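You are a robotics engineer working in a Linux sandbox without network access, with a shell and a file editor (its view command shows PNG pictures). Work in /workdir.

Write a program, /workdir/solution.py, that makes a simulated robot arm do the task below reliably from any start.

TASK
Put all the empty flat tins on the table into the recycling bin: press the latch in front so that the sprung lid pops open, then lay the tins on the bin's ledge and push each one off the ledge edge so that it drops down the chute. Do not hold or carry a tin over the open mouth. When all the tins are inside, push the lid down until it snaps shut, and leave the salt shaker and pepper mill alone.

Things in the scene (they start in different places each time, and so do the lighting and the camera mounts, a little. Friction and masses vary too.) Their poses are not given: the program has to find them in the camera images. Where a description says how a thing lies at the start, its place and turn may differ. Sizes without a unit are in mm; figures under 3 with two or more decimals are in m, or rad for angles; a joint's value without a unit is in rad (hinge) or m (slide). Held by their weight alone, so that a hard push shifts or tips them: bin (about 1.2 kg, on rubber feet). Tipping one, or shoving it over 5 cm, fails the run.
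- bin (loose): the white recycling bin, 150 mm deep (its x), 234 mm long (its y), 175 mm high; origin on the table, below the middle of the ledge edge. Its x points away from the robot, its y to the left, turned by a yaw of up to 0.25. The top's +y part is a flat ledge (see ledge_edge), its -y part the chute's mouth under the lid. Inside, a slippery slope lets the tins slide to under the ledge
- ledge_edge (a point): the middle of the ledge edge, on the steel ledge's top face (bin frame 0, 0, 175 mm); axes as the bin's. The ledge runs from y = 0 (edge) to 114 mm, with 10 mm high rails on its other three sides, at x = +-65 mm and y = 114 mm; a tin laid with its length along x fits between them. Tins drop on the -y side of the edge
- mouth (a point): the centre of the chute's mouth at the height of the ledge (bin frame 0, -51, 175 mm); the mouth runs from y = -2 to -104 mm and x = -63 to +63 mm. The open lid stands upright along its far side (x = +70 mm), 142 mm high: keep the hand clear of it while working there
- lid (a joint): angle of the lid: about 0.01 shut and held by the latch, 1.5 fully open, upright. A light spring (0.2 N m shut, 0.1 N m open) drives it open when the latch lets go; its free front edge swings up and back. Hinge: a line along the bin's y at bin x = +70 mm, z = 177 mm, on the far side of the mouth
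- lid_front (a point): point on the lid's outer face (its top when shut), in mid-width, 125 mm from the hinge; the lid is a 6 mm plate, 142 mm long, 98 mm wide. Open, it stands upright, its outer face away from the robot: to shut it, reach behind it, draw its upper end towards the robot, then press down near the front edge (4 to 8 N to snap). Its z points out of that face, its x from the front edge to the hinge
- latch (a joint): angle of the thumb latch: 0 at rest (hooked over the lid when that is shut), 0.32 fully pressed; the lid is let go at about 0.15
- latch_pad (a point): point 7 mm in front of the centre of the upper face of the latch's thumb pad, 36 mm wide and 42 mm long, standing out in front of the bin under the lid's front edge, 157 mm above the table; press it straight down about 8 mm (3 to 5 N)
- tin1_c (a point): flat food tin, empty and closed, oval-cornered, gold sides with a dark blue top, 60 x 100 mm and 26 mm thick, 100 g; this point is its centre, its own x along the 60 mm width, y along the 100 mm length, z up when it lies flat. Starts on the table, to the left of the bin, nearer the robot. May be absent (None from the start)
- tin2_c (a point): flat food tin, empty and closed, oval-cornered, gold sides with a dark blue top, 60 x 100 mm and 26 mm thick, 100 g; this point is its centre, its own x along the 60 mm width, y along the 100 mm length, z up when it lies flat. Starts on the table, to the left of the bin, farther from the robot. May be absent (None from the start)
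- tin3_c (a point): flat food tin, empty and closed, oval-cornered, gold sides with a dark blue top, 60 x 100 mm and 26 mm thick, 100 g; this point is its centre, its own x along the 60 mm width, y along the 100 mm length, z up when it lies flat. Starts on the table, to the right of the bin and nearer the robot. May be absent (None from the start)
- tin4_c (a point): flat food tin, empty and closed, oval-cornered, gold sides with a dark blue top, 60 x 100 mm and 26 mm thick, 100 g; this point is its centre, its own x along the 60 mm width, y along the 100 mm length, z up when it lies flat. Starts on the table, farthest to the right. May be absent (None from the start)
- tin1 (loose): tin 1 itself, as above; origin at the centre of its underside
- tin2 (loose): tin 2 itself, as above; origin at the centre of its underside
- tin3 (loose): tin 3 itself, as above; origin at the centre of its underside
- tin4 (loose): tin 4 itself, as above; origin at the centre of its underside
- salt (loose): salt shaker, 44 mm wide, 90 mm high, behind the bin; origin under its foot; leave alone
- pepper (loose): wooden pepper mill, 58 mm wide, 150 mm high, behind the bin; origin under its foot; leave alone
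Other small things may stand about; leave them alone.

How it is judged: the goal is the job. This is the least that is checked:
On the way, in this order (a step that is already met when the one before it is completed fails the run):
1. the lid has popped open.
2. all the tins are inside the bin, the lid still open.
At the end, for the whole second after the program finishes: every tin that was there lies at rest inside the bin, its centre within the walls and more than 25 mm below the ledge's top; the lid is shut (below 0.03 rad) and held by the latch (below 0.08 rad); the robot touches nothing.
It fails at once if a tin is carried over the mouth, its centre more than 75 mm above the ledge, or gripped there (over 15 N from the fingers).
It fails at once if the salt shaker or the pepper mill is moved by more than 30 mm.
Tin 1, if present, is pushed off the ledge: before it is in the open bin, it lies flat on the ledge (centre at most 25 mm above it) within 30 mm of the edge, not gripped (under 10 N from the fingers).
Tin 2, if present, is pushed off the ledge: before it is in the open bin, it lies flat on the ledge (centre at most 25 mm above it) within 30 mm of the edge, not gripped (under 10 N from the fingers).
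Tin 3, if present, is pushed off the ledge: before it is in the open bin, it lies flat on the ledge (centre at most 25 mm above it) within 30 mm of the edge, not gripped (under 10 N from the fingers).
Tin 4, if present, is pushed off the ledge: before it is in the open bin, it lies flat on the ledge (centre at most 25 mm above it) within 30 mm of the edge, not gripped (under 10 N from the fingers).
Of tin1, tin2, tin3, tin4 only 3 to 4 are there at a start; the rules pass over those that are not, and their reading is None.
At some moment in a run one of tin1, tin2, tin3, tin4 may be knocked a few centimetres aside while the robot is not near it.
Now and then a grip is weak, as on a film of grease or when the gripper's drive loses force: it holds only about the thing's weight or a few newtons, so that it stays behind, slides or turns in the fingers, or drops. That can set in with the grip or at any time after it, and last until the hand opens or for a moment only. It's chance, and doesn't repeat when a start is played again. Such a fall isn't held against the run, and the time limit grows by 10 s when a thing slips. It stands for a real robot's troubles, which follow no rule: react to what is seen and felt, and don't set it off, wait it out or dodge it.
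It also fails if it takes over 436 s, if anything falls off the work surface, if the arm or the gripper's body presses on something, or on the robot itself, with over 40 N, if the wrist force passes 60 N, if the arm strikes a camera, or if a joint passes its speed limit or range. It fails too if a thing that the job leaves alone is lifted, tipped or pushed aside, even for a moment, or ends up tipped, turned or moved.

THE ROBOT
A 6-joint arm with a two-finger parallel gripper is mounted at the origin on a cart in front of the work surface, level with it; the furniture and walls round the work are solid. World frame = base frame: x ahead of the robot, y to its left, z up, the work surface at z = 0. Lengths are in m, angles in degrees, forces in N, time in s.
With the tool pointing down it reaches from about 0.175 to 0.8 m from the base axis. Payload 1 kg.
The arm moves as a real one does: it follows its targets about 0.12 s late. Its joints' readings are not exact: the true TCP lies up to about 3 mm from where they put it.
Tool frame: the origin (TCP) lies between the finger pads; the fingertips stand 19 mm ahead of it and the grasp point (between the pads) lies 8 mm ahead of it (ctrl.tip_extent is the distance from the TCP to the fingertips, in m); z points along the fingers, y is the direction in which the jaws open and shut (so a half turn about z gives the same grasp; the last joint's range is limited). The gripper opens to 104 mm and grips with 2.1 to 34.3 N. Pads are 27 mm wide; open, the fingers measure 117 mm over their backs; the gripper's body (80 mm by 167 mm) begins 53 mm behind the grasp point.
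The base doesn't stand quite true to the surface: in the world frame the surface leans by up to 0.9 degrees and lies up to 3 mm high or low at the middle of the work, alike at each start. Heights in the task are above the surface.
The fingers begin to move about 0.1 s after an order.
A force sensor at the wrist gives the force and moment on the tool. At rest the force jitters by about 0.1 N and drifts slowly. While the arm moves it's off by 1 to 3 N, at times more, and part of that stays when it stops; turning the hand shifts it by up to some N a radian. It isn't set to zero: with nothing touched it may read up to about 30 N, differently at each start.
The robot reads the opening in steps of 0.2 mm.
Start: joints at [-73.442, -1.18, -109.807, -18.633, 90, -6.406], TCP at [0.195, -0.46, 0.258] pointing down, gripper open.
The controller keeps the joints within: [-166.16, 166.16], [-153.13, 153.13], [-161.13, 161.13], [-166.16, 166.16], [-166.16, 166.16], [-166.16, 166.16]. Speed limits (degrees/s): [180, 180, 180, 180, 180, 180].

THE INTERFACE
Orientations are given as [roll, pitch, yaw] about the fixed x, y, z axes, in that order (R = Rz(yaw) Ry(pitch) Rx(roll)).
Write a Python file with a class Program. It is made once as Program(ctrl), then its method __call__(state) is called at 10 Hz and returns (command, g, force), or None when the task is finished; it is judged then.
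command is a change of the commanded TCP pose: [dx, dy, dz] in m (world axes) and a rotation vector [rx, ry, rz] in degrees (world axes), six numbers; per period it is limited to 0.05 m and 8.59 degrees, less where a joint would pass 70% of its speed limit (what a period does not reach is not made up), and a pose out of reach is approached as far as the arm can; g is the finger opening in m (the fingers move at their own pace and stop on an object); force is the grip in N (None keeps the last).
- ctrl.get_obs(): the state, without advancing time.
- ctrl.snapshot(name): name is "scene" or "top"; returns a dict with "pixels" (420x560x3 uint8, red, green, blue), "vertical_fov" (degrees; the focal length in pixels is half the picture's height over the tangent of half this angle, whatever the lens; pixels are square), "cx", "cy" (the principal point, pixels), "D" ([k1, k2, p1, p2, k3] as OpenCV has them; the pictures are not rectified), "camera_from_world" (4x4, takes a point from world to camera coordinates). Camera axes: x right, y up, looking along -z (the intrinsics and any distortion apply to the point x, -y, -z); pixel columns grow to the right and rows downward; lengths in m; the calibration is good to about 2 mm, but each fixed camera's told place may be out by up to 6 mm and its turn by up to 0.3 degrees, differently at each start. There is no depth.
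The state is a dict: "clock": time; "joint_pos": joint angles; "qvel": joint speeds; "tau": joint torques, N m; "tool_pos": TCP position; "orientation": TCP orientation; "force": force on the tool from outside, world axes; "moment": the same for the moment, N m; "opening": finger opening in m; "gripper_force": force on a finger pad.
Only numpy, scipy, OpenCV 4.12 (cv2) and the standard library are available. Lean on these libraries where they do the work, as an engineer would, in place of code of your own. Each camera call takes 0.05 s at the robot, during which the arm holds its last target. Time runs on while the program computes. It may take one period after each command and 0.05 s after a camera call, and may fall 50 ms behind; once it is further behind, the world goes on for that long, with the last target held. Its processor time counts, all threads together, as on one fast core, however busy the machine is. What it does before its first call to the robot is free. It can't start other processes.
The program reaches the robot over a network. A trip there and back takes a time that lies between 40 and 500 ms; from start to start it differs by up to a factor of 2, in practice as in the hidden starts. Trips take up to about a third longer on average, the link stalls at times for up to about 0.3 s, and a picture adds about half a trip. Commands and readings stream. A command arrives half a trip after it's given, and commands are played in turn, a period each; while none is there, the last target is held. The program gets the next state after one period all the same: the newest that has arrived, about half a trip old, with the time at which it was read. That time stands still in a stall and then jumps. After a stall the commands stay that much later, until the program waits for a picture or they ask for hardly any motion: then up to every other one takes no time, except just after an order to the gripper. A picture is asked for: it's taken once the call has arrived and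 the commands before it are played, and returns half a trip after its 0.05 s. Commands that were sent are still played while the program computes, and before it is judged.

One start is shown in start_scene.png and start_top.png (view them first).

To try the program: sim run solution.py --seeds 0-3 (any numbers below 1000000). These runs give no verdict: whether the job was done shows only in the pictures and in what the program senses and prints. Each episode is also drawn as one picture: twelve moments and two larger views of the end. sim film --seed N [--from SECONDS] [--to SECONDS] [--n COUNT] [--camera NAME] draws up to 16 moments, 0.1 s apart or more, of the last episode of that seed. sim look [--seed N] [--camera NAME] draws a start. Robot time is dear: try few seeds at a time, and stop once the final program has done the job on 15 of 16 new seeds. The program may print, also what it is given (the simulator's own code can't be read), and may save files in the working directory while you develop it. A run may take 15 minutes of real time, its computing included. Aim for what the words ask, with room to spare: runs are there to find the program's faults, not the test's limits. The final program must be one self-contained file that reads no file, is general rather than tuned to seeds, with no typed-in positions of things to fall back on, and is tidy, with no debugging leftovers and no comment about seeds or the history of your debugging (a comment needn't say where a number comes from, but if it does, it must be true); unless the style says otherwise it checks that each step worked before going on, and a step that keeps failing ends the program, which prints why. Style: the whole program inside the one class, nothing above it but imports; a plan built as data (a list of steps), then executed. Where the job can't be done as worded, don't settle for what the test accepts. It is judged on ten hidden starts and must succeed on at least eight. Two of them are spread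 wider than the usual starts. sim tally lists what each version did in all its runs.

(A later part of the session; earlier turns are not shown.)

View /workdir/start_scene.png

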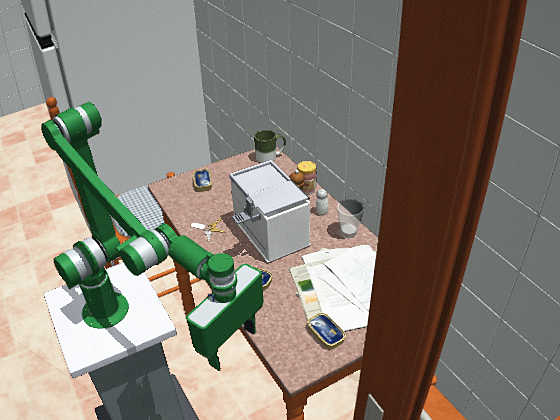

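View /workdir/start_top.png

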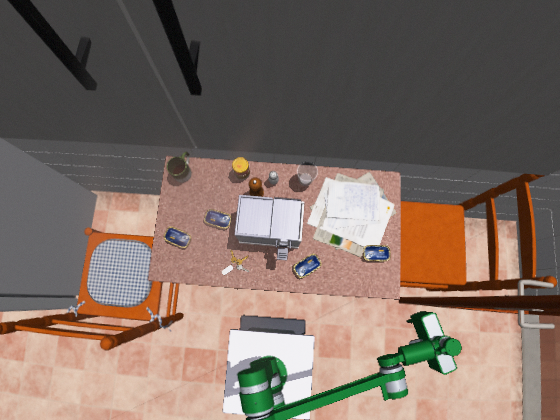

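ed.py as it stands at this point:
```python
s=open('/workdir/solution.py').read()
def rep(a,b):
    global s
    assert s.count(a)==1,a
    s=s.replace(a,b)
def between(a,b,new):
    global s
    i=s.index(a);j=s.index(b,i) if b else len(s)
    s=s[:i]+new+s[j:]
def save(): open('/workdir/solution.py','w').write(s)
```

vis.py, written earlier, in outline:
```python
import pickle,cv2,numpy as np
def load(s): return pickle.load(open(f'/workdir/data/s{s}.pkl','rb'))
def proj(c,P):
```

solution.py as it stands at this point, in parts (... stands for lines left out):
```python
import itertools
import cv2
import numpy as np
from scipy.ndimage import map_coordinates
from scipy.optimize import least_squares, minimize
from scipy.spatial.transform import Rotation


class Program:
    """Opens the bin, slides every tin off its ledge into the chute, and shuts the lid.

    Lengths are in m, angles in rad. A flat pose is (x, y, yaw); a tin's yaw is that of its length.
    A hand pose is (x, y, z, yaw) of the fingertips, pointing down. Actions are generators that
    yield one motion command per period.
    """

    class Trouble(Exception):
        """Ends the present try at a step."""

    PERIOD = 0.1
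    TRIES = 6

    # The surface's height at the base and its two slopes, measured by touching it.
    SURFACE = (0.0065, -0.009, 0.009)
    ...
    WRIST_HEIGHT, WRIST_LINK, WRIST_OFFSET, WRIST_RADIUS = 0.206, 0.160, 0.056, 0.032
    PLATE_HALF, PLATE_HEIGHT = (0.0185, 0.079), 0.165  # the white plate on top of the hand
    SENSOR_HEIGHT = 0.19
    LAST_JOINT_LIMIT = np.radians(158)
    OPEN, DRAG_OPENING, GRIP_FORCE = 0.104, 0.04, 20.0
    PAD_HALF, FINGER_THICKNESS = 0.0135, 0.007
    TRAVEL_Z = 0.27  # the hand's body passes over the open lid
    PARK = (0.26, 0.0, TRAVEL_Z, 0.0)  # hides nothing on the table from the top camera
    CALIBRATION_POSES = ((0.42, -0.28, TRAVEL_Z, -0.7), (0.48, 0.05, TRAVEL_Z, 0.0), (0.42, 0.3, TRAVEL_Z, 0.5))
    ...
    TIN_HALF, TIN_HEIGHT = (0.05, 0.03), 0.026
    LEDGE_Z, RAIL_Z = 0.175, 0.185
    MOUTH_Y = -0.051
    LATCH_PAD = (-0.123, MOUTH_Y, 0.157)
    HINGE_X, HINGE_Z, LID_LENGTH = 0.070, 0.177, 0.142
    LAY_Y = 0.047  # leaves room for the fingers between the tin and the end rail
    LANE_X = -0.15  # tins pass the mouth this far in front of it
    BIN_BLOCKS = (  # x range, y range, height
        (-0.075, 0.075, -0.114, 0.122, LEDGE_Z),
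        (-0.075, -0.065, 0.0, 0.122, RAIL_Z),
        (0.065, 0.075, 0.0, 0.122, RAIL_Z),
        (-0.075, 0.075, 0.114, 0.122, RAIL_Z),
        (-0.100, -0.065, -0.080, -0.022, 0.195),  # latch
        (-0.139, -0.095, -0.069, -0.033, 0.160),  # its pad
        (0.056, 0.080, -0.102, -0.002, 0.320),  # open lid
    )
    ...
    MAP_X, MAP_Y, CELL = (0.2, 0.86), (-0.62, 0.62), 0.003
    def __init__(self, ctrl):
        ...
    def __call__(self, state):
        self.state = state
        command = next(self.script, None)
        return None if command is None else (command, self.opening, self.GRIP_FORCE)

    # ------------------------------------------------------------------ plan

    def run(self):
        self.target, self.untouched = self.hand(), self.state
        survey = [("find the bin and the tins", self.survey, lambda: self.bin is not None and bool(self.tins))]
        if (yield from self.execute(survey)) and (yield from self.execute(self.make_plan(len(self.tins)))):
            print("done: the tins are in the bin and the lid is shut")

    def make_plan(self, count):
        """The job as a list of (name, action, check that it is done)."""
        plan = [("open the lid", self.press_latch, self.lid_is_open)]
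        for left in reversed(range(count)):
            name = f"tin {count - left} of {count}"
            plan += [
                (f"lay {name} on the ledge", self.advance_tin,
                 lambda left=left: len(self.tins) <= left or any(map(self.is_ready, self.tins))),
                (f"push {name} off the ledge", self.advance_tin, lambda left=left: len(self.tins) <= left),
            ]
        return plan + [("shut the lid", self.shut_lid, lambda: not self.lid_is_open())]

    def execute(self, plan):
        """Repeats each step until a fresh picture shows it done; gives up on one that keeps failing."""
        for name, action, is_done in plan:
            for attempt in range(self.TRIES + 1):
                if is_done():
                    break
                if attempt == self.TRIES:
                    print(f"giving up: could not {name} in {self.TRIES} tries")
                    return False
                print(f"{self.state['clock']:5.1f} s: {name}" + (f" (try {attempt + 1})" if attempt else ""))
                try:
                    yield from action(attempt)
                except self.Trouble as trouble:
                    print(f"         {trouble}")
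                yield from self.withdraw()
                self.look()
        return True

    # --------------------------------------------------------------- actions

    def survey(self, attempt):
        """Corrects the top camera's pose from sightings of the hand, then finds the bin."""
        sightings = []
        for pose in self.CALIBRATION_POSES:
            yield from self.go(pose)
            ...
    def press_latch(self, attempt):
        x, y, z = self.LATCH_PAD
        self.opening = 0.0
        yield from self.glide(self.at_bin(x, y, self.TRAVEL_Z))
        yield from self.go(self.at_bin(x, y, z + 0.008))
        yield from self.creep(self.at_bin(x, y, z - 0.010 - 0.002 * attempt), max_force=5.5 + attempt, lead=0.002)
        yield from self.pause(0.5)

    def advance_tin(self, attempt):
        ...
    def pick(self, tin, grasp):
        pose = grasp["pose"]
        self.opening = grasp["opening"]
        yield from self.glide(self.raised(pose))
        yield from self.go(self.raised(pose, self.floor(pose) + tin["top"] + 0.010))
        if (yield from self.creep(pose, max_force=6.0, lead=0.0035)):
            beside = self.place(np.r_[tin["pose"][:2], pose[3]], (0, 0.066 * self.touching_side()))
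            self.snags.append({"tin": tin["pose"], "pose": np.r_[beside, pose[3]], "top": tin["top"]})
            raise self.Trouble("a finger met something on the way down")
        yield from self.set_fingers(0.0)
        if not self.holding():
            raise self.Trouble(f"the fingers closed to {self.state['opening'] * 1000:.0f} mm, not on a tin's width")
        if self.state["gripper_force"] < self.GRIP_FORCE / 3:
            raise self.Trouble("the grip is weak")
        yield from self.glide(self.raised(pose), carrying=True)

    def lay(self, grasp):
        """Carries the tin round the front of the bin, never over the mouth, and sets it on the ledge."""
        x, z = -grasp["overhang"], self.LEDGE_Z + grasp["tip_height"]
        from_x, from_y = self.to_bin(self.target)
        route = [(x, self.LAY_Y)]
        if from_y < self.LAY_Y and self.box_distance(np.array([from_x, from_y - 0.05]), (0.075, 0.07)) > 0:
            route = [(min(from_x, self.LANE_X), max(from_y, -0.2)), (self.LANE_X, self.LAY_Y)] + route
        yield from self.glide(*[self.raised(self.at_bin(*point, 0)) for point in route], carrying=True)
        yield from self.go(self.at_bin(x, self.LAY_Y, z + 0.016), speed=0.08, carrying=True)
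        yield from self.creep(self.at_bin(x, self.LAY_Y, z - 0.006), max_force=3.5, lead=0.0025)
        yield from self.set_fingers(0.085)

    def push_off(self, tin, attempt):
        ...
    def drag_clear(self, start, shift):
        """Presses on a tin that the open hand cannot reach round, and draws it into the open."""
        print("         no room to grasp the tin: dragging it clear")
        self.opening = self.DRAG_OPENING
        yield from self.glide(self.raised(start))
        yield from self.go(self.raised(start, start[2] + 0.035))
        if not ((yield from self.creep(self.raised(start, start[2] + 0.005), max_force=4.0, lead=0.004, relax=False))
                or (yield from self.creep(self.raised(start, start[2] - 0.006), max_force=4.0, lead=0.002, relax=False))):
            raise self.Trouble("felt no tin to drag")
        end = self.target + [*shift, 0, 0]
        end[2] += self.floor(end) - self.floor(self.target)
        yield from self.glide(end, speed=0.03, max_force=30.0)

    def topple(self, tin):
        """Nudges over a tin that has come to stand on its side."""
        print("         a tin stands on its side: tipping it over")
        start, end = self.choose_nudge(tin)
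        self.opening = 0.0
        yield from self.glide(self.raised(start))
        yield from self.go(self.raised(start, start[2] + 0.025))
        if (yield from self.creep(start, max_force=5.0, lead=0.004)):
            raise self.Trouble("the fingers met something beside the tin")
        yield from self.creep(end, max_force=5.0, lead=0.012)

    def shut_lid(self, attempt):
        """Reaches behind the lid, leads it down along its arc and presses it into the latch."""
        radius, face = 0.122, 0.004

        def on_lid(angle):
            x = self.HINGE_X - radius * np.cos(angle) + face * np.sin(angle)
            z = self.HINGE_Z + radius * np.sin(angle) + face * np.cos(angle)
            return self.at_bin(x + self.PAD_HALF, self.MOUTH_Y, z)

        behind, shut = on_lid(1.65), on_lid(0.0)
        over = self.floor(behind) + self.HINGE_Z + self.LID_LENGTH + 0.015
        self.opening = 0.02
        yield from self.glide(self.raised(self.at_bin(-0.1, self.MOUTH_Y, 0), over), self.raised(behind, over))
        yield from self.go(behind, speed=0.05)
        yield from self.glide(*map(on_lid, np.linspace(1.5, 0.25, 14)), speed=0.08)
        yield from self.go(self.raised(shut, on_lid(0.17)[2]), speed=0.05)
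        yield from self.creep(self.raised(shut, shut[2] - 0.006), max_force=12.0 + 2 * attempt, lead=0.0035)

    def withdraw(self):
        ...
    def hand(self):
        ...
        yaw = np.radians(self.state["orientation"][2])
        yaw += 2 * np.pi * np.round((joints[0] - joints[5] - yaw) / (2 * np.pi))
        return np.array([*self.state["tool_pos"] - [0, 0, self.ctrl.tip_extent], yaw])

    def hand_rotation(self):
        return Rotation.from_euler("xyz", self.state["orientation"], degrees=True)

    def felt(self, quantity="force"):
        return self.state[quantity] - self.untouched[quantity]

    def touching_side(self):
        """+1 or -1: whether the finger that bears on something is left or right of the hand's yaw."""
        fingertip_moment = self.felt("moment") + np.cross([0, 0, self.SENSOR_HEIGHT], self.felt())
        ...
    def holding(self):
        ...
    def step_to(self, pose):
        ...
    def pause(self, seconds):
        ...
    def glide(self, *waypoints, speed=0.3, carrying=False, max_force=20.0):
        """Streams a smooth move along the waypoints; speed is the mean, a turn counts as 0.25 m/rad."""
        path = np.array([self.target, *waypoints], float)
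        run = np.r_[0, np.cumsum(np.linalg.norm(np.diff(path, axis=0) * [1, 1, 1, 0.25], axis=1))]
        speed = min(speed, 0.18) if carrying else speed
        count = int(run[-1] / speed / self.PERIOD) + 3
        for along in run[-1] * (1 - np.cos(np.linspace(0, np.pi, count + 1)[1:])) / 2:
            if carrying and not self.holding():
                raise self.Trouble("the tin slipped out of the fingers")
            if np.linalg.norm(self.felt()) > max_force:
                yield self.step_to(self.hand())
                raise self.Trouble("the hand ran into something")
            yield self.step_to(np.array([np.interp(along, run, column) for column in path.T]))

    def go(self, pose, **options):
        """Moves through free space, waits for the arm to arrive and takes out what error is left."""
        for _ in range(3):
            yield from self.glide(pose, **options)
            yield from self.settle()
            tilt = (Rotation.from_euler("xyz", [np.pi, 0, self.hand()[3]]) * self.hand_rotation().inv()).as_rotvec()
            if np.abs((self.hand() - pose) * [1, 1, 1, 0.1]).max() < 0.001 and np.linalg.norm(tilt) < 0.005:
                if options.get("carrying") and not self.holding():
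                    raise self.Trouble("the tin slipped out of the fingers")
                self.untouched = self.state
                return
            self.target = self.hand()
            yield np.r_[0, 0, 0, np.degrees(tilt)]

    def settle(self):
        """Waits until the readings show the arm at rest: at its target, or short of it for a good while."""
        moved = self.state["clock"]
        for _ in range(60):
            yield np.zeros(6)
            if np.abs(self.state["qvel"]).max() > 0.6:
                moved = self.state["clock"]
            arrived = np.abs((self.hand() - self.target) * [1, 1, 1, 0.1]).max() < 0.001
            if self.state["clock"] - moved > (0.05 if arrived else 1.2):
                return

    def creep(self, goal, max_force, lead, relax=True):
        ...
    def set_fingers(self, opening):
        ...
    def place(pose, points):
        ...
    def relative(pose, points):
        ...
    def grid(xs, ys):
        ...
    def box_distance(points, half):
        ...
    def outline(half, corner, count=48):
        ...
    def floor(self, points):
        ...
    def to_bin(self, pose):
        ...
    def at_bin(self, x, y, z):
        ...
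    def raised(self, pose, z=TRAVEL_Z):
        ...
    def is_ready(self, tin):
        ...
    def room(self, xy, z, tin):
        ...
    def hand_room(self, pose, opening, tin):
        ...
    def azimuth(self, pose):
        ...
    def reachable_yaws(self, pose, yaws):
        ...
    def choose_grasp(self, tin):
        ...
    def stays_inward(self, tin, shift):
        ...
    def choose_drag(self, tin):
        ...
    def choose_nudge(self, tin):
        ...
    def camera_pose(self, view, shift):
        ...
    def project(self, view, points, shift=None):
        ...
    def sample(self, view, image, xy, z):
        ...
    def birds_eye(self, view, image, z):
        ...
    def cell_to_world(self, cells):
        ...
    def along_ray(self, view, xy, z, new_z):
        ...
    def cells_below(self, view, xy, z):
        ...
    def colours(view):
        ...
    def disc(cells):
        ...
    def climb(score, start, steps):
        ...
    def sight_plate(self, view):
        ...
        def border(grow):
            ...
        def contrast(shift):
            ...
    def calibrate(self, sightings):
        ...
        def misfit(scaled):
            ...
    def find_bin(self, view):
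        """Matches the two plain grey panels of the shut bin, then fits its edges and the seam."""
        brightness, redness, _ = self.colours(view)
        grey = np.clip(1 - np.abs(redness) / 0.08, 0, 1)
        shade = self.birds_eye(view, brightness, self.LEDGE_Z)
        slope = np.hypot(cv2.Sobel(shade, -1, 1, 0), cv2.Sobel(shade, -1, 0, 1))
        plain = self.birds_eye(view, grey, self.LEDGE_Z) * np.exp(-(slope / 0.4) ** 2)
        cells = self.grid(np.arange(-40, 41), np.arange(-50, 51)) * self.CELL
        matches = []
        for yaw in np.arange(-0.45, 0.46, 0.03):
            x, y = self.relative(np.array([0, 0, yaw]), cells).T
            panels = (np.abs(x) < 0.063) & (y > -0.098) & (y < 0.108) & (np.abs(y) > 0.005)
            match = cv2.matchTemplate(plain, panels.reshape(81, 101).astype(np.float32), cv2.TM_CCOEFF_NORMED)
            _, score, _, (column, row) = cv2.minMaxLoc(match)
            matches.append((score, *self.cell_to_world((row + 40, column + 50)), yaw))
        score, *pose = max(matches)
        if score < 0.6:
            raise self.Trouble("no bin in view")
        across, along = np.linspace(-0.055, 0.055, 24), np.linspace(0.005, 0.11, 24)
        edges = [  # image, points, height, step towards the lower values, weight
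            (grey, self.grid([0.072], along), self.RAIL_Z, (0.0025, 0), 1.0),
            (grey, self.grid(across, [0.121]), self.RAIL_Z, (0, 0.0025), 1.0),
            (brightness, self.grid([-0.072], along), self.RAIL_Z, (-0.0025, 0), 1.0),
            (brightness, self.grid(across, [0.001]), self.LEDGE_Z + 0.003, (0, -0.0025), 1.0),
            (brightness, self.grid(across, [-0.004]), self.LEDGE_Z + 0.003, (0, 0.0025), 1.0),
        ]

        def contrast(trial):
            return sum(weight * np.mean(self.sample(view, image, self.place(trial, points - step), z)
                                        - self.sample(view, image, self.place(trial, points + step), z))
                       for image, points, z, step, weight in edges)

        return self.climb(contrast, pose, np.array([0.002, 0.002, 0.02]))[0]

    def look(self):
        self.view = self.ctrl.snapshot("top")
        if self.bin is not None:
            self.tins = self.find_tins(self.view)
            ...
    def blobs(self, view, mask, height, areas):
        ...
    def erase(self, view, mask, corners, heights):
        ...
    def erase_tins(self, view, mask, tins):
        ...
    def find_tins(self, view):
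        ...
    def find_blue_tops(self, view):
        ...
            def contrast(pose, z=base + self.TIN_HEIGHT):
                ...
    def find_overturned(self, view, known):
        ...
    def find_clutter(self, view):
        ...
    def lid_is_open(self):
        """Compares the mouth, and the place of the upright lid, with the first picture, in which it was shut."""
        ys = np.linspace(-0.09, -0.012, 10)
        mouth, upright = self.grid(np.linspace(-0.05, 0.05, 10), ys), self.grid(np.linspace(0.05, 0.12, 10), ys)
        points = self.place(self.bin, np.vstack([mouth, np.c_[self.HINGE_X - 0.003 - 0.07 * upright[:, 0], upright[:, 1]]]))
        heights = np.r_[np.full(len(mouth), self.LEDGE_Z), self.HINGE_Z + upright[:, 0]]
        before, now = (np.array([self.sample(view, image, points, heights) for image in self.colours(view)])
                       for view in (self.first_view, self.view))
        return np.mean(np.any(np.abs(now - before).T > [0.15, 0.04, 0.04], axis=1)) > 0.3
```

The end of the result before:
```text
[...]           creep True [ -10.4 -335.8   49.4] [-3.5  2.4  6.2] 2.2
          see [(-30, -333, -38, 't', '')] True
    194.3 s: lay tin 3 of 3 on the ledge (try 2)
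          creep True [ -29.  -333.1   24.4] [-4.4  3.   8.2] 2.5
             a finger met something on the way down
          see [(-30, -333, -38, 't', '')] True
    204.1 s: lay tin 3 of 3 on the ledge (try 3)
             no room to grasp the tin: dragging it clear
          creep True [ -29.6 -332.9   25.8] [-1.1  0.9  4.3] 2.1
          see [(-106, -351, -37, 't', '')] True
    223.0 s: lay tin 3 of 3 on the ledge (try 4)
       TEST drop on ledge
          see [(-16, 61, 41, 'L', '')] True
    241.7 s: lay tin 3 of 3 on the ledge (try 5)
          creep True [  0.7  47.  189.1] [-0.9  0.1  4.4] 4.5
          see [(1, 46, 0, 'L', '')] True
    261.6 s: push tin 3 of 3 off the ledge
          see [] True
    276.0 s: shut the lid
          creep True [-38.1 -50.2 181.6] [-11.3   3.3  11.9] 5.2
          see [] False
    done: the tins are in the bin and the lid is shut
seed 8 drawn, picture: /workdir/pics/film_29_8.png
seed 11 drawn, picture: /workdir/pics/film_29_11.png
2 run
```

```bash
cd /workdir; python3 - <<'E'
from ed import *
import ed
between("    def run(self)","    def make_plan",'''    def run(self):
        self.target, self.untouched = self.hand(), self.state
        try:
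            yield from self.execute([("find the bin and the tins", self.survey, lambda: len(self.tins) > 0)])
            yield from self.execute(self.make_plan(len(self.tins)))
            print("done: no tin is left in sight and the lid is shut")
        except self.Trouble as trouble:
            print(f"giving up: {trouble}")

''')
between("    def execute(self","    # --------------------------------------------------------------- actions",'''    def execute(self, plan):
        """Repeats each step until a fresh picture shows it done; gives up on one that keeps failing."""
        for name, action, is_done in plan:
            attempt = 0
            while not is_done():
                if attempt == self.TRIES:
                    raise self.Trouble(f"could not {name} in {self.TRIES} tries")
                print(f"{self.state['clock']:5.1f} s: {name}" + (f" (try {attempt + 1})" if attempt else ""))
                try:
                    yield from action(attempt)
                except self.Trouble as trouble:
                    print(f"         {trouble}")
                yield from self.withdraw()
                self.look()
                attempt += 1

''')
between("    def go(self","    def settle",'''    def go(self, pose, **options):
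        """Moves through free space, waits for the arm to arrive and takes out what error is left."""
        for _ in range(3):
            yield from self.glide(pose, **options)
            yield from self.settle()
            tilt = (Rotation.from_euler("xyz", [np.pi, 0, self.hand()[3]]) * self.hand_rotation().inv()).as_rotvec()
            if self.miss(pose) < 0.001 and np.linalg.norm(tilt) < 0.005:
                break
            self.target = self.hand()
            yield np.r_[0, 0, 0, np.degrees(tilt)]
        if self.miss(pose) > 0.005:
            raise self.Trouble("the arm cannot get to where it is sent")
        self.untouched = self.state

''')
rep('''            arrived = np.abs((self.hand() - self.target) * [1, 1, 1, 0.1]).max() < 0.001
            if self.state["clock"] - moved > (0.05 if arrived else 1.2):''','''            if self.state["clock"] - moved > (0.05 if self.miss(self.target) < 0.001 else 1.2):''')
rep('''    def felt(self''','''    def miss(self, pose):
        """How far the hand is from a pose, a turn counting as 0.1 m/rad."""
        return np.abs((self.hand() - pose) * [1, 1, 1, 0.1]).max()

    def felt(self''')
rep("a turn counts as 0.25 m/rad","a turn counts as 0.3 m/rad");rep("[1, 1, 1, 0.25]","[1, 1, 1, 0.3]")
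rep("        yield from self.glide(self.raised(pose))\n","        yield from self.go(self.raised(pose))\n")
rep('''        self.opening = self.DRAG_OPENING
        yield from self.glide(''','''        self.opening = self.DRAG_OPENING
        yield from self.go(''')
rep('''        yield from self.glide(self.raised(start))''','''        yield from self.go(self.raised(start))''')
rep('''        yield from self.glide(self.raised(self.at_bin(-0.1, self.MOUTH_Y, 0), over), self.raised(behind, over))
''','''        yield from self.glide(self.raised(self.at_bin(-0.1, self.MOUTH_Y, 0), over))
        yield from self.go(self.raised(behind, over), speed=0.15)
''')
rep("self.glide(self.at_bin(x, y, self.TRAVEL_Z))","self.glide(self.raised(self.at_bin(x, y, 0)))")
rep("axis=1)) > 0.3","axis=1)) > 0.15")
rep('''        yield from self.creep(self.at_bin(x, self.LAY_Y, z - 0.006), max_force=3.5, lead=0.0025)
''','''        if not (yield from self.creep(self.at_bin(x, self.LAY_Y, z - 0.006), max_force=3.5, lead=0.0025)):
            raise self.Trouble("felt no ledge under the tin")
''')
between("        edges = [  # image","        return self.climb(contrast, pose",'''        edges = [  # image, points on the edge, their height, step towards the image's lower values
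            (grey, self.grid([0.072], along), self.RAIL_Z, (0.0025, 0)),
            (grey, self.grid(across, [0.121]), self.RAIL_Z, (0, 0.0025)),
            (brightness, self.grid([-0.072], along), self.RAIL_Z, (-0.0025, 0)),
            (brightness, self.grid(across, [0.001]), self.LEDGE_Z + 0.003, (0, -0.0025)),
            (brightness, self.grid(across, [-0.004]), self.LEDGE_Z + 0.003, (0, 0.0025)),
        ]

        def contrast(trial):
            return sum(np.mean(self.sample(view, image, self.place(trial, points - step), z)
                               - self.sample(view, image, self.place(trial, points + step), z))
                       for image, points, z, step in edges)

''')
rep('"""Ends the present try at a step."""','"""Ends the present try at a step or, raised between tries, the job."""')
rep('''    yield one motion command per period.
''','''    yield one motion command per period. A tin is a dict: its "pose", the heights of its "base" and
    "top" above the surface, and whether it lies "flat".
''')
ed.save()
E
sed -i 's/axis=1)) > 0.3/axis=1)) > 0.15/' replay.py
python3 - <<'E'
from vis import *
from scipy.optimize import least_squares
d=load(0)
cv2.imwrite('m.png',np.hstack([cv2.resize(d['top']['pixels'][200:400,0:260,::-1],None,fx=3,fy=3),cv2.resize(d['scene']['pixels'][60:260,0:260,::-1],None,fx=3,fy=3)]))
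E
awk 'length>120{print FILENAME":"FNR": "length}' solution.py; python3 -m pyflakes solution.py; cat solution.py
```

View /workdir/m.png

```text
solution.py:208: 122
solution.py:693: 122
solution.py:760: 124
import itertools

import cv2
import numpy as np
from scipy.ndimage import map_coordinates
from scipy.optimize import least_squares, minimize
from scipy.spatial.transform import Rotation


class Program:
    """Opens the bin, slides every tin off its ledge into the chute, and shuts the lid.

    Lengths are in m, angles in rad. A flat pose is (x, y, yaw); a tin's yaw is that of its length.
    A hand pose is (x, y, z, yaw) of the fingertips, pointing down. Actions are generators that
    yield one motion command per period. A tin is a dict: its "pose", the heights of its "base" and
    "top" above the surface, and whether it lies "flat".
    """

    class Trouble(Exception):
        """Ends the present try at a step or, raised between tries, the job."""

    PERIOD = 0.1
    TRIES = 6

    # The surface's height at the base and its two slopes, measured by touching it.
    SURFACE = (0.0065, -0.009, 0.009)

    # Robot; heights are above the fingertips.
    WRIST_HEIGHT, WRIST_LINK, WRIST_OFFSET, WRIST_RADIUS = 0.206, 0.160, 0.056, 0.032
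    PLATE_HALF, PLATE_HEIGHT = (0.0185, 0.079), 0.165  # the white plate on top of the hand
    SENSOR_HEIGHT = 0.19
    LAST_JOINT_LIMIT = np.radians(158)
    OPEN, DRAG_OPENING, GRIP_FORCE = 0.104, 0.04, 20.0
    PAD_HALF, FINGER_THICKNESS = 0.0135, 0.007
    TRAVEL_Z = 0.27  # the hand's body passes over the open lid
    PARK = (0.26, 0.0, TRAVEL_Z, 0.0)  # hides nothing on the table from the top camera
    CALIBRATION_POSES = ((0.42, -0.28, TRAVEL_Z, -0.7), (0.48, 0.05, TRAVEL_Z, 0.0), (0.42, 0.3, TRAVEL_Z, 0.5))

    # Things; places are in the bin's frame.
    TIN_HALF, TIN_HEIGHT = (0.05, 0.03), 0.026
    LEDGE_Z, RAIL_Z = 0.175, 0.185
    MOUTH_Y = -0.051
    LATCH_PAD = (-0.123, MOUTH_Y, 0.157)
    HINGE_X, HINGE_Z, LID_LENGTH = 0.070, 0.177, 0.142
    LAY_Y = 0.047  # leaves room for the fingers between the tin and the end rail
    LANE_X = -0.15  # tins pass the mouth this far in front of it
    BIN_BLOCKS = (  # x range, y range, height
        (-0.075, 0.075, -0.114, 0.122, LEDGE_Z),
        (-0.075, -0.065, 0.0, 0.122, RAIL_Z),
        (0.065, 0.075, 0.0, 0.122, RAIL_Z),
        (-0.075, 0.075, 0.114, 0.122, RAIL_Z),
        (-0.100, -0.065, -0.080, -0.022, 0.195),  # latch
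        (-0.139, -0.095, -0.069, -0.033, 0.160),  # its pad
        (0.056, 0.080, -0.102, -0.002, 0.320),  # open lid
    )

    # Bird's-eye maps cover the arm's reach.
    MAP_X, MAP_Y, CELL = (0.2, 0.86), (-0.62, 0.62), 0.003

    def __init__(self, ctrl):
        self.ctrl = ctrl
        self.state = None
        self.target = None
        self.untouched = None  # the state when the hand last rested in free space
        self.opening = self.OPEN
        self.camera_shift = np.zeros(6)
        self.first_view = self.view = None
        self.bin = None
        self.tins = []
        self.clutter = []
        self.snags = []  # unseen obstacles that a finger met beside a tin
        self.script = self.run()

    def __call__(self, state):
        self.state = state
        command = next(self.script, None)
        return None if command is None else (command, self.opening, self.GRIP_FORCE)

    # ------------------------------------------------------------------ plan

    def run(self):
        self.target, self.untouched = self.hand(), self.state
        try:
            yield from self.execute([("find the bin and the tins", self.survey, lambda: len(self.tins) > 0)])
            yield from self.execute(self.make_plan(len(self.tins)))
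            print("done: no tin is left in sight and the lid is shut")
        except self.Trouble as trouble:
            print(f"giving up: {trouble}")

    def make_plan(self, count):
        """The job as a list of (name, action, check that it is done)."""
        plan = [("open the lid", self.press_latch, self.lid_is_open)]
        for left in reversed(range(count)):
            name = f"tin {count - left} of {count}"
            plan += [
                (f"lay {name} on the ledge", self.advance_tin,
                 lambda left=left: len(self.tins) <= left or any(map(self.is_ready, self.tins))),
                (f"push {name} off the ledge", self.advance_tin, lambda left=left: len(self.tins) <= left),
            ]
        return plan + [("shut the lid", self.shut_lid, lambda: not self.lid_is_open())]

    def execute(self, plan):
        """Repeats each step until a fresh picture shows it done; gives up on one that keeps failing."""
        for name, action, is_done in plan:
            attempt = 0
            while not is_done():
                if attempt == self.TRIES:
                    raise self.Trouble(f"could not {name} in {self.TRIES} tries")
                print(f"{self.state['clock']:5.1f} s: {name}" + (f" (try {attempt + 1})" if attempt else ""))
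                try:
                    yield from action(attempt)
                except self.Trouble as trouble:
                    print(f"         {trouble}")
                yield from self.withdraw()
                self.look()
                attempt += 1

    # --------------------------------------------------------------- actions

    def survey(self, attempt):
        """Corrects the top camera's pose from sightings of the hand, then finds the bin."""
        sightings = []
        for pose in self.CALIBRATION_POSES:
            yield from self.go(pose)
            sightings.append(self.sight_plate(self.ctrl.snapshot("top")))
        self.calibrate([sighting for sighting in sightings if sighting is not None])
        yield from self.go(self.PARK)
        self.first_view = self.ctrl.snapshot("top")
        self.bin = self.find_bin(self.first_view)

    def press_latch(self, attempt):
        x, y, z = self.LATCH_PAD
        self.opening = 0.0
        yield from self.glide(self.raised(self.at_bin(x, y, 0)))
        yield from self.go(self.at_bin(x, y, z + 0.008))
        yield from self.creep(self.at_bin(x, y, z - 0.010 - 0.002 * attempt), max_force=5.5 + attempt, lead=0.002)
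        yield from self.pause(0.5)

    def advance_tin(self, attempt):
        """Does the next useful thing to one tin, taking those on the bin first."""
        for tin in self.tins:
            if self.is_ready(tin):
                return (yield from self.push_off(tin, attempt))
        tins = [tin for tin in self.tins if tin["base"] > 0] or self.tins
        options = [(self.choose_grasp(tin), tin) for tin in tins if tin["flat"]]
        if not options:
            return (yield from self.topple(tins[0]))
        grasp, tin = max(options, key=lambda option: option[0]["score"])
        drag = self.choose_drag(tin) if grasp["room"] < 0.005 and tin["base"] == 0 else None
        if drag is not None:
            return (yield from self.drag_clear(*drag))
        if grasp["room"] < 0:
            raise self.Trouble("there is no room to grasp the tin or to drag it clear")
        yield from self.pick(tin, grasp)
        yield from self.lay(grasp)

    def pick(self, tin, grasp):
        pose = grasp["pose"]
        self.opening = grasp["opening"]
        yield from self.go(self.raised(pose))
        yield from self.go(self.raised(pose, self.floor(pose) + tin["top"] + 0.010))
        if (yield from self.creep(pose, max_force=6.0, lead=0.0035)):
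            beside = self.place(np.r_[tin["pose"][:2], pose[3]], (0, 0.066 * self.touching_side()))
            self.snags.append({"tin": tin["pose"], "pose": np.r_[beside, pose[3]], "top": tin["top"]})
            raise self.Trouble("a finger met something on the way down")
        yield from self.set_fingers(0.0)
        if not self.holding():
            raise self.Trouble(f"the fingers closed to {self.state['opening'] * 1000:.0f} mm, not on a tin's width")
        if self.state["gripper_force"] < self.GRIP_FORCE / 3:
            raise self.Trouble("the grip is weak")
        yield from self.glide(self.raised(pose), carrying=True)

    def lay(self, grasp):
        """Carries the tin round the front of the bin, never over the mouth, and sets it on the ledge."""
        x, z = -grasp["overhang"], self.LEDGE_Z + grasp["tip_height"]
        from_x, from_y = self.to_bin(self.target)
        route = [(x, self.LAY_Y)]
        if from_y < self.LAY_Y and self.box_distance(np.array([from_x, from_y - 0.05]), (0.075, 0.07)) > 0:
            route = [(min(from_x, self.LANE_X), max(from_y, -0.2)), (self.LANE_X, self.LAY_Y)] + route
        yield from self.glide(*[self.raised(self.at_bin(*point, 0)) for point in route], carrying=True)
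        yield from self.go(self.at_bin(x, self.LAY_Y, z + 0.016), speed=0.08, carrying=True)
        if not (yield from self.creep(self.at_bin(x, self.LAY_Y, z - 0.006), max_force=3.5, lead=0.0025)):
            raise self.Trouble("felt no ledge under the tin")
        yield from self.set_fingers(0.085)

    def push_off(self, tin, attempt):
        """Slides the tin over the edge with the back of the closed fingers."""
        x, y = self.to_bin(tin["pose"])
        skew = tin["pose"][2] - self.bin[2]
        extent = np.abs([np.sin(skew), np.cos(skew)]) @ self.TIN_HALF
        x, z = np.clip(x, -0.025, 0.025), self.RAIL_Z + 0.003
        behind = y + extent + self.FINGER_THICKNESS + 0.012
        self.opening = 0.0
        yield from self.glide(self.raised(self.at_bin(x, behind, 0)))
        yield from self.go(self.at_bin(x, behind, tin["top"] + 0.008))
        if (yield from self.creep(self.at_bin(x, behind, z), max_force=5.0, lead=0.0035)):
            raise self.Trouble("the fingers met something behind the tin")
        if (yield from self.creep(self.at_bin(x, -0.008 * attempt, z), max_force=6.0, lead=0.012)):
            raise self.Trouble("the tin would not slide")

    def drag_clear(self, start, shift):
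        """Presses on a tin that the open hand cannot reach round, and draws it into the open."""
        print("         no room to grasp the tin: dragging it clear")
        self.opening = self.DRAG_OPENING
        yield from self.go(self.raised(start))
        yield from self.go(self.raised(start, start[2] + 0.035))
        if not ((yield from self.creep(self.raised(start, start[2] + 0.005), max_force=4.0, lead=0.004, relax=False))
                or (yield from self.creep(self.raised(start, start[2] - 0.006), max_force=4.0, lead=0.002, relax=False))):
            raise self.Trouble("felt no tin to drag")
        end = self.target + [*shift, 0, 0]
        end[2] += self.floor(end) - self.floor(self.target)
        yield from self.glide(end, speed=0.03, max_force=30.0)

    def topple(self, tin):
        """Nudges over a tin that has come to stand on its side."""
        print("         a tin stands on its side: tipping it over")
        start, end = self.choose_nudge(tin)
        self.opening = 0.0
        yield from self.go(self.raised(start))
        yield from self.go(self.raised(start, start[2] + 0.025))
        if (yield from self.creep(start, max_force=5.0, lead=0.004)):
            raise self.Trouble("the fingers met something beside the tin")
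        yield from self.creep(end, max_force=5.0, lead=0.012)

    def shut_lid(self, attempt):
        """Reaches behind the lid, leads it down along its arc and presses it into the latch."""
        radius, face = 0.122, 0.004

        def on_lid(angle):
            x = self.HINGE_X - radius * np.cos(angle) + face * np.sin(angle)
            z = self.HINGE_Z + radius * np.sin(angle) + face * np.cos(angle)
            return self.at_bin(x + self.PAD_HALF, self.MOUTH_Y, z)

        behind, shut = on_lid(1.65), on_lid(0.0)
        over = self.floor(behind) + self.HINGE_Z + self.LID_LENGTH + 0.015
        self.opening = 0.02
        yield from self.glide(self.raised(self.at_bin(-0.1, self.MOUTH_Y, 0), over))
        yield from self.go(self.raised(behind, over), speed=0.15)
        yield from self.go(behind, speed=0.05)
        yield from self.glide(*map(on_lid, np.linspace(1.5, 0.25, 14)), speed=0.08)
        yield from self.go(self.raised(shut, on_lid(0.17)[2]), speed=0.05)
        yield from self.creep(self.raised(shut, shut[2] - 0.006), max_force=12.0 + 2 * attempt, lead=0.0035)

    def withdraw(self):
        """Lets go, rises and parks."""
        if self.opening == 0.0 and self.state["opening"] > 0.01:
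            yield from self.set_fingers(min(self.state["opening"] + 0.025, self.OPEN))
        if self.target[2] < self.TRAVEL_Z - 0.01:
            yield from self.glide(self.raised(self.target), max_force=np.inf)
        yield from self.go(self.PARK, max_force=np.inf)

    # ---------------------------------------------------------------- motion

    def hand(self):
        """The measured hand pose, its yaw unwrapped by the joint angles."""
        joints = np.radians(self.state["joint_pos"])
        yaw = np.radians(self.state["orientation"][2])
        yaw += 2 * np.pi * np.round((joints[0] - joints[5] - yaw) / (2 * np.pi))
        return np.array([*self.state["tool_pos"] - [0, 0, self.ctrl.tip_extent], yaw])

    def hand_rotation(self):
        return Rotation.from_euler("xyz", self.state["orientation"], degrees=True)

    def miss(self, pose):
        """How far the hand is from a pose, a turn counting as 0.1 m/rad."""
        return np.abs((self.hand() - pose) * [1, 1, 1, 0.1]).max()

    def felt(self, quantity="force"):
        return self.state[quantity] - self.untouched[quantity]

    def touching_side(self):
        """+1 or -1: whether the finger that bears on something is left or right of the hand's yaw."""
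        fingertip_moment = self.felt("moment") + np.cross([0, 0, self.SENSOR_HEIGHT], self.felt())
        return np.copysign(1, fingertip_moment[:2] @ [np.cos(self.target[3]), np.sin(self.target[3])])

    def holding(self):
        return abs(self.state["opening"] - 2 * self.TIN_HALF[1]) < 0.005

    def step_to(self, pose):
        change, self.target = pose - self.target, np.array(pose)
        return np.array([*change[:3], 0.0, 0.0, np.degrees(change[3])])

    def pause(self, seconds):
        for _ in range(round(seconds / self.PERIOD)):
            yield np.zeros(6)

    def glide(self, *waypoints, speed=0.3, carrying=False, max_force=20.0):
        """Streams a smooth move along the waypoints; speed is the mean, a turn counts as 0.3 m/rad."""
        path = np.array([self.target, *waypoints], float)
        run = np.r_[0, np.cumsum(np.linalg.norm(np.diff(path, axis=0) * [1, 1, 1, 0.3], axis=1))]
        speed = min(speed, 0.18) if carrying else speed
        count = int(run[-1] / speed / self.PERIOD) + 3
        for along in run[-1] * (1 - np.cos(np.linspace(0, np.pi, count + 1)[1:])) / 2:
            if carrying and not self.holding():
                raise self.Trouble("the tin slipped out of the fingers")
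            if np.linalg.norm(self.felt()) > max_force:
                yield self.step_to(self.hand())
                raise self.Trouble("the hand ran into something")
            yield self.step_to(np.array([np.interp(along, run, column) for column in path.T]))
< truncated lines 303-519 >
...05 * side])
            room = min(self.hand_room(start, 0.0, tin), self.hand_room(end, 0.0, tin))
            if room > 0.003:
                free = self.room(landing, np.full(len(landing), tin["base"]), tin)
                inward = self.stays_inward(tin, landing.mean(0) - tin["pose"][:2])
                nudges.append((min(room, 0.01) + min(free, 0.03) + 0.02 * inward, start, end))
        if not nudges:
            raise self.Trouble("there is no room to tip the tin over")
        return max(nudges, key=lambda option: option[0])[1:]

    # ---------------------------------------------------------------- camera

    def camera_pose(self, view, shift):
        """The corrected camera_from_world, as rotation and camera place."""
        told = view["camera_from_world"]
        return told[:3, :3] @ Rotation.from_rotvec(shift[3:]).as_matrix(), shift[:3] - told[:3, :3].T @ told[:3, 3]

    def project(self, view, points, shift=None):
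        """Pixel (column, row) of (n, 3) world points."""
        rotation, place = self.camera_pose(view, self.camera_shift if shift is None else shift)
        x, y, z = ((points - place) @ rotation.T * [1, -1, -1]).T
        x, y = x / z, y / z
        k1, k2, p1, p2, k3 = view["D"]
        r2 = x * x + y * y
        radial = 1 + r2 * (k1 + r2 * (k2 + r2 * k3))
        focal = view["pixels"].shape[0] / 2 / np.tan(np.radians(view["vertical_fov"]) / 2)
        return np.c_[focal * (x * radial + 2 * p1 * x * y + p2 * (r2 + 2 * x * x)) + view["cx"],
                     focal * (y * radial + 2 * p2 * x * y + p1 * (r2 + 2 * y * y)) + view["cy"]]

    def sample(self, view, image, xy, z):
        """An image's values where points at height z above the surface are seen."""
        pixels = self.project(view, np.c_[xy, self.floor(xy) + z])
        return map_coordinates(image, pixels[:, ::-1].T, order=1, mode="nearest")

    def birds_eye(self, view, image, z):
        """An image laid out on the plane z above the surface; rows run along x, columns along y."""
        xs, ys = np.arange(*self.MAP_X, self.CELL), np.arange(*self.MAP_Y, self.CELL)
        return self.sample(view, image, self.grid(xs, ys), z).reshape(len(xs), len(ys))

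    def cell_to_world(self, cells):
        return np.asarray(cells) * self.CELL + [self.MAP_X[0], self.MAP_Y[0]]

    def along_ray(self, view, xy, z, new_z):
        """Where the camera's rays through points at height z meet the height new_z."""
        camera = self.camera_pose(view, self.camera_shift)[1]
        return camera[:2] + (xy - camera[:2]) * np.asarray((camera[2] - new_z) / (camera[2] - z))[..., None]

    def cells_below(self, view, xy, z):
        """The cells of the surface's map that points at height z hide from the camera."""
        return (self.along_ray(view, xy, z, 0.0) - [self.MAP_X[0], self.MAP_Y[0]]) / self.CELL

    @staticmethod
    def colours(view):
        """Log brightness, and two colour ratios that shadows hardly change."""
        red, green, blue = cv2.split(view["pixels"].astype(np.float32))
        total = red + green + blue + 30
        return np.log(total), (red - green) / total, (np.minimum(red, green) - blue) / total

    @staticmethod
    def disc(cells):
        return cv2.getStructuringElement(cv2.MORPH_ELLIPSE, (cells, cells))

    @staticmethod
    def climb(score, start, steps):
        """Maximises a score from a good start; returns the place and the score."""
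        start = np.asarray(start, float)
        result = minimize(lambda u: -score(start + u * steps), np.zeros(len(start)), method="Nelder-Mead", options={
            "initial_simplex": np.vstack([np.zeros(len(start)), np.eye(len(start))]), "xatol": 0.05, "fatol": 1e-3})
        return start + result.x * steps, -result.fun

    # ------------------------------------------------------------ perception

    def sight_plate(self, view):
        """Finds the white plate on the green hand; returns (view, its centre, that centre's pixel)."""
        red, green, blue = cv2.split(view["pixels"].astype(np.float32))
        not_green = cv2.GaussianBlur(np.clip(((red + blue) / 2 / (green + 1) - 0.55) / 0.4, 0, 1), (0, 0), 0.5)
        rotation = self.hand_rotation()
        centre = self.state["tool_pos"] + rotation.apply([0, 0, self.ctrl.tip_extent - self.PLATE_HEIGHT])

        def border(grow):
            x, y = np.add(self.PLATE_HALF, grow)
            ends = np.vstack([self.grid([-x, x], np.linspace(0.045, 0.072, 8)),
                              self.grid(np.linspace(-0.013, 0.013, 12), [y])])
            return centre + rotation.apply(np.c_[np.vstack([ends, -ends]), np.zeros(2 * len(ends))])

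        inside, outside = (self.project(view, border(grow))[:, ::-1] for grow in (-0.002, 0.002))

        def contrast(shift):
            return np.mean(map_coordinates(not_green, (inside + shift).T, order=1)
                           - map_coordinates(not_green, (outside + shift).T, order=1))

        start = max(self.grid(np.arange(-7, 7.1, 0.7), np.arange(-7, 7.1, 0.7)), key=contrast)
        shift, score = self.climb(contrast, start, 0.4)
        return (view, centre, self.project(view, centre[None])[0] + shift[::-1]) if score > 0.3 else None

    def calibrate(self, sightings):
        """Fits a small shift and turn of the top camera to the sightings of the hand."""
        if len(sightings) < 2:
            raise self.Trouble("the top camera does not show the hand where it should be")
        spread = np.repeat([0.003, np.radians(0.15)], 3)

        def misfit(scaled):
            errors = [self.project(view, centre[None], scaled * spread)[0] - pixel for view, centre, pixel in sightings]
            return np.r_[np.concatenate(errors) / 0.25, scaled]

        self.camera_shift = least_squares(misfit, np.zeros(6)).x * spread

    def find_bin(self, view):
        """Matches the two plain grey panels of the shut bin, then fits its edges and the seam."""
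        brightness, redness, _ = self.colours(view)
        grey = np.clip(1 - np.abs(redness) / 0.08, 0, 1)
        shade = self.birds_eye(view, brightness, self.LEDGE_Z)
        slope = np.hypot(cv2.Sobel(shade, -1, 1, 0), cv2.Sobel(shade, -1, 0, 1))
        plain = self.birds_eye(view, grey, self.LEDGE_Z) * np.exp(-(slope / 0.4) ** 2)
        cells = self.grid(np.arange(-40, 41), np.arange(-50, 51)) * self.CELL
        matches = []
        for yaw in np.arange(-0.45, 0.46, 0.03):
            x, y = self.relative(np.array([0, 0, yaw]), cells).T
            panels = (np.abs(x) < 0.063) & (y > -0.098) & (y < 0.108) & (np.abs(y) > 0.005)
            match = cv2.matchTemplate(plain, panels.reshape(81, 101).astype(np.float32), cv2.TM_CCOEFF_NORMED)
            _, score, _, (column, row) = cv2.minMaxLoc(match)
            matches.append((score, *self.cell_to_world((row + 40, column + 50)), yaw))
        score, *pose = max(matches)
        if score < 0.6:
            raise self.Trouble("no bin in view")
        across, along = np.linspace(-0.055, 0.055, 24), np.linspace(0.005, 0.11, 24)
        edges = [  # image, points on the edge, their height, step towards the image's lower values
            (grey, self.grid([0.072], along), self.RAIL_Z, (0.0025, 0)),
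            (grey, self.grid(across, [0.121]), self.RAIL_Z, (0, 0.0025)),
            (brightness, self.grid([-0.072], along), self.RAIL_Z, (-0.0025, 0)),
            (brightness, self.grid(across, [0.001]), self.LEDGE_Z + 0.003, (0, -0.0025)),
            (brightness, self.grid(across, [-0.004]), self.LEDGE_Z + 0.003, (0, 0.0025)),
        ]

        def contrast(trial):
            return sum(np.mean(self.sample(view, image, self.place(trial, points - step), z)
                               - self.sample(view, image, self.place(trial, points + step), z))
                       for image, points, z, step in edges)

        return self.climb(contrast, pose, np.array([0.002, 0.002, 0.02]))[0]

    def look(self):
        self.view = self.ctrl.snapshot("top")
        if self.bin is not None:
            self.tins = self.find_tins(self.view)
            self.clutter = self.find_clutter(self.view)
            self.snags = [snag for snag in self.snags if any(
                np.linalg.norm(tin["pose"][:2] - snag["tin"][:2]) < 0.006 for tin in self.tins)]

    def blobs(self, view, mask, height, areas):
        """Tin-sized patches of a bird's-eye mask at a height, as (pose, size, the level they lie on).

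        Patches seen wholly through the mouth are tins inside the bin, and are left out.
        """
        for contour in cv2.findContours(mask, cv2.RETR_EXTERNAL, cv2.CHAIN_APPROX_NONE)[0]:
            if not areas[0] < cv2.contourArea(cv2.convexHull(contour)) * self.CELL ** 2 < areas[1]:
                continue
            seen = self.along_ray(view, self.cell_to_world(contour[:, 0, ::-1]), height, self.LEDGE_Z)
            if self.box_distance(self.relative(self.bin, seen) - [0, self.MOUTH_Y], (0.063, 0.051)).max() < 0.008:
                continue
            corners, base = self.cell_to_world(cv2.boxPoints(cv2.minAreaRect(contour))[:, ::-1]), 0.0
            lifted = self.along_ray(view, corners, height, self.LEDGE_Z + height)
            if self.box_distance(self.to_bin(lifted.mean(0)) - [0, 0.004], (0.072, 0.118)) < 0:
                corners, base = lifted, self.LEDGE_Z
            long, short = sorted(np.diff(corners[:3], axis=0), key=np.linalg.norm, reverse=True)
            size = np.linalg.norm([long, short], axis=1) + self.CELL
            yield np.array([*corners.mean(0), np.arctan2(long[1], long[0])]), size, base

    def erase(self, view, mask, corners, heights):
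        """Clears from a map of the surface what an upright prism hides of it."""
        cells = np.vstack([self.cells_below(view, corners, z) for z in heights])
        hull = cv2.convexHull(np.round(cells[:, ::-1]).astype(np.int32))
        cv2.fillConvexPoly(mask, hull, 0)
        cv2.polylines(mask, [hull], True, 0, 5)

    def erase_tins(self, view, mask, tins):
        for tin in tins:
            self.erase(view, mask, self.place(tin["pose"], self.outline(self.TIN_HALF, 0.015)), (tin["base"], tin["top"]))

    def find_tins(self, view):
        tins = self.find_blue_tops(view)
        return tins + self.find_overturned(view, tins)

    def find_blue_tops(self, view):
        """Finds the tins that lie right way up by fitting the border between top and gold rim."""
        goldness = self.colours(view)[2]
        gold = np.clip(goldness / 0.1, -1, 1)
        blue = (self.birds_eye(view, goldness, self.TIN_HEIGHT) < -0.06).astype(np.uint8)
        top, rim = self.outline((0.0425, 0.0225), 0.011), self.outline((0.048, 0.028), 0.016)
        offsets = self.grid([-0.012, -0.006, 0, 0.006, 0.012], [-0.006, 0, 0.006])
        tins = []
        for guess, _, base in self.blobs(view, blue, self.TIN_HEIGHT, (0.0008, 0.008)):
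            def contrast(pose, z=base + self.TIN_HEIGHT):
                return np.mean(self.sample(view, gold, self.place(pose, rim), z)
                               - self.sample(view, gold, self.place(pose, top), z))

            starts = [np.r_[xy, guess[2] + turn] for xy in self.place(guess, offsets) for turn in (-0.15, 0, 0.15)]
            pose, score = self.climb(contrast, max(starts, key=contrast), np.array([0.002, 0.002, 0.05]))
            if score > 0.75 and all(np.linalg.norm(pose[:2] - tin["pose"][:2]) > 0.03 for tin in tins):
                tins.append({"pose": pose, "base": base, "top": base + self.TIN_HEIGHT, "flat": True})
        return tins

    def find_overturned(self, view, known):
        """Finds tins that fell and show a gold face, where the first picture had none."""
        before, now = (self.birds_eye(picture, self.colours(picture)[2], 0.0) for picture in (self.first_view, view))
        gold = (now > 0.11).astype(np.uint8)
        self.erase_tins(view, gold, known)
        fresh = cv2.morphologyEx(gold & (before < 0.08), cv2.MORPH_OPEN, self.disc(4))
        gold = cv2.morphologyEx(gold & cv2.dilate(fresh, self.disc(7)), cv2.MORPH_OPEN, self.disc(5))
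        gold = cv2.morphologyEx(gold, cv2.MORPH_CLOSE, self.disc(3))
        tins = []
        for pose, size, base in self.blobs(view, gold, 0.0, (0.0012, 0.011)):
            flat = size[1] > 0.053 and size[0] > 0.075
            height = self.TIN_HEIGHT if flat else 2 * self.TIN_HALF[1]
            pose[:2] = self.along_ray(view, pose[:2], base, base + height / 2)
            tins.append({"pose": pose, "base": base, "top": base + height, "flat": flat})
        return tins

    def find_clutter(self, view):
        """Distance maps to the other things on the table, each with the height they are taken to have."""
        brightness, redness, goldness = (self.birds_eye(view, cv2.GaussianBlur(image, (0, 0), 0.7), 0.0)
                                         for image in self.colours(view))
        xy = self.cell_to_world(self.grid(*map(np.arange, redness.shape))).reshape(*redness.shape, 2)
        local = self.relative(self.bin, xy)
        around = np.abs(self.box_distance(local, (0.075, 0.117)) - 0.1) < 0.06
        other = np.hypot(redness - np.median(redness[around]), goldness - np.median(goldness[around])) > 0.05
        other = other.astype(np.uint8)
        for x0, x1, y0, y1, top in self.BIN_BLOCKS:
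            self.erase(view, other, self.place(self.bin, self.grid([x0, x1], [y0, y1])), (0.0, top))
        self.erase_tins(view, other, self.tins)
        # A broad bright patch is a pile of paper: low, and only a sheet thick at its margins.
        pale = other & (brightness > np.median(brightness[around]))
        sheets = cv2.morphologyEx(pale, cv2.MORPH_OPEN, self.disc(35))
        other[cv2.dilate(sheets, self.disc(51)) > 0] = 0
        things = cv2.morphologyEx(other, cv2.MORPH_OPEN, self.disc(3)) | cv2.erode(sheets, self.disc(21))
        # What stands behind the bin may be as tall as the pepper mill.
        behind = cv2.morphologyEx(other, cv2.MORPH_OPEN, self.disc(6)) & (xy[..., 0] > self.bin[0] + 0.04)
        return [(cv2.distanceTransform(1 - mask, cv2.DIST_L2, 5) * self.CELL, top)
                for mask, top in ((things, 0.027), (behind, 0.15))]

    def lid_is_open(self):
        """Compares the mouth, and the place of the upright lid, with the first picture, in which it was shut."""
        ys = np.linspace(-0.09, -0.012, 10)
        mouth, upright = self.grid(np.linspace(-0.05, 0.05, 10), ys), self.grid(np.linspace(0.05, 0.12, 10), ys)
        points = self.place(self.bin, np.vstack([mouth, np.c_[self.HINGE_X - 0.003 - 0.07 * upright[:, 0], upright[:, 1]]]))
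        heights = np.r_[np.full(len(mouth), self.LEDGE_Z), self.HINGE_Z + upright[:, 0]]
        before, now = (np.array([self.sample(view, image, points, heights) for image in self.colours(view)])
                       for view in (self.first_view, self.view))
        return np.mean(np.any(np.abs(now - before).T > [0.15, 0.04, 0.04], axis=1)) > 0.15
```

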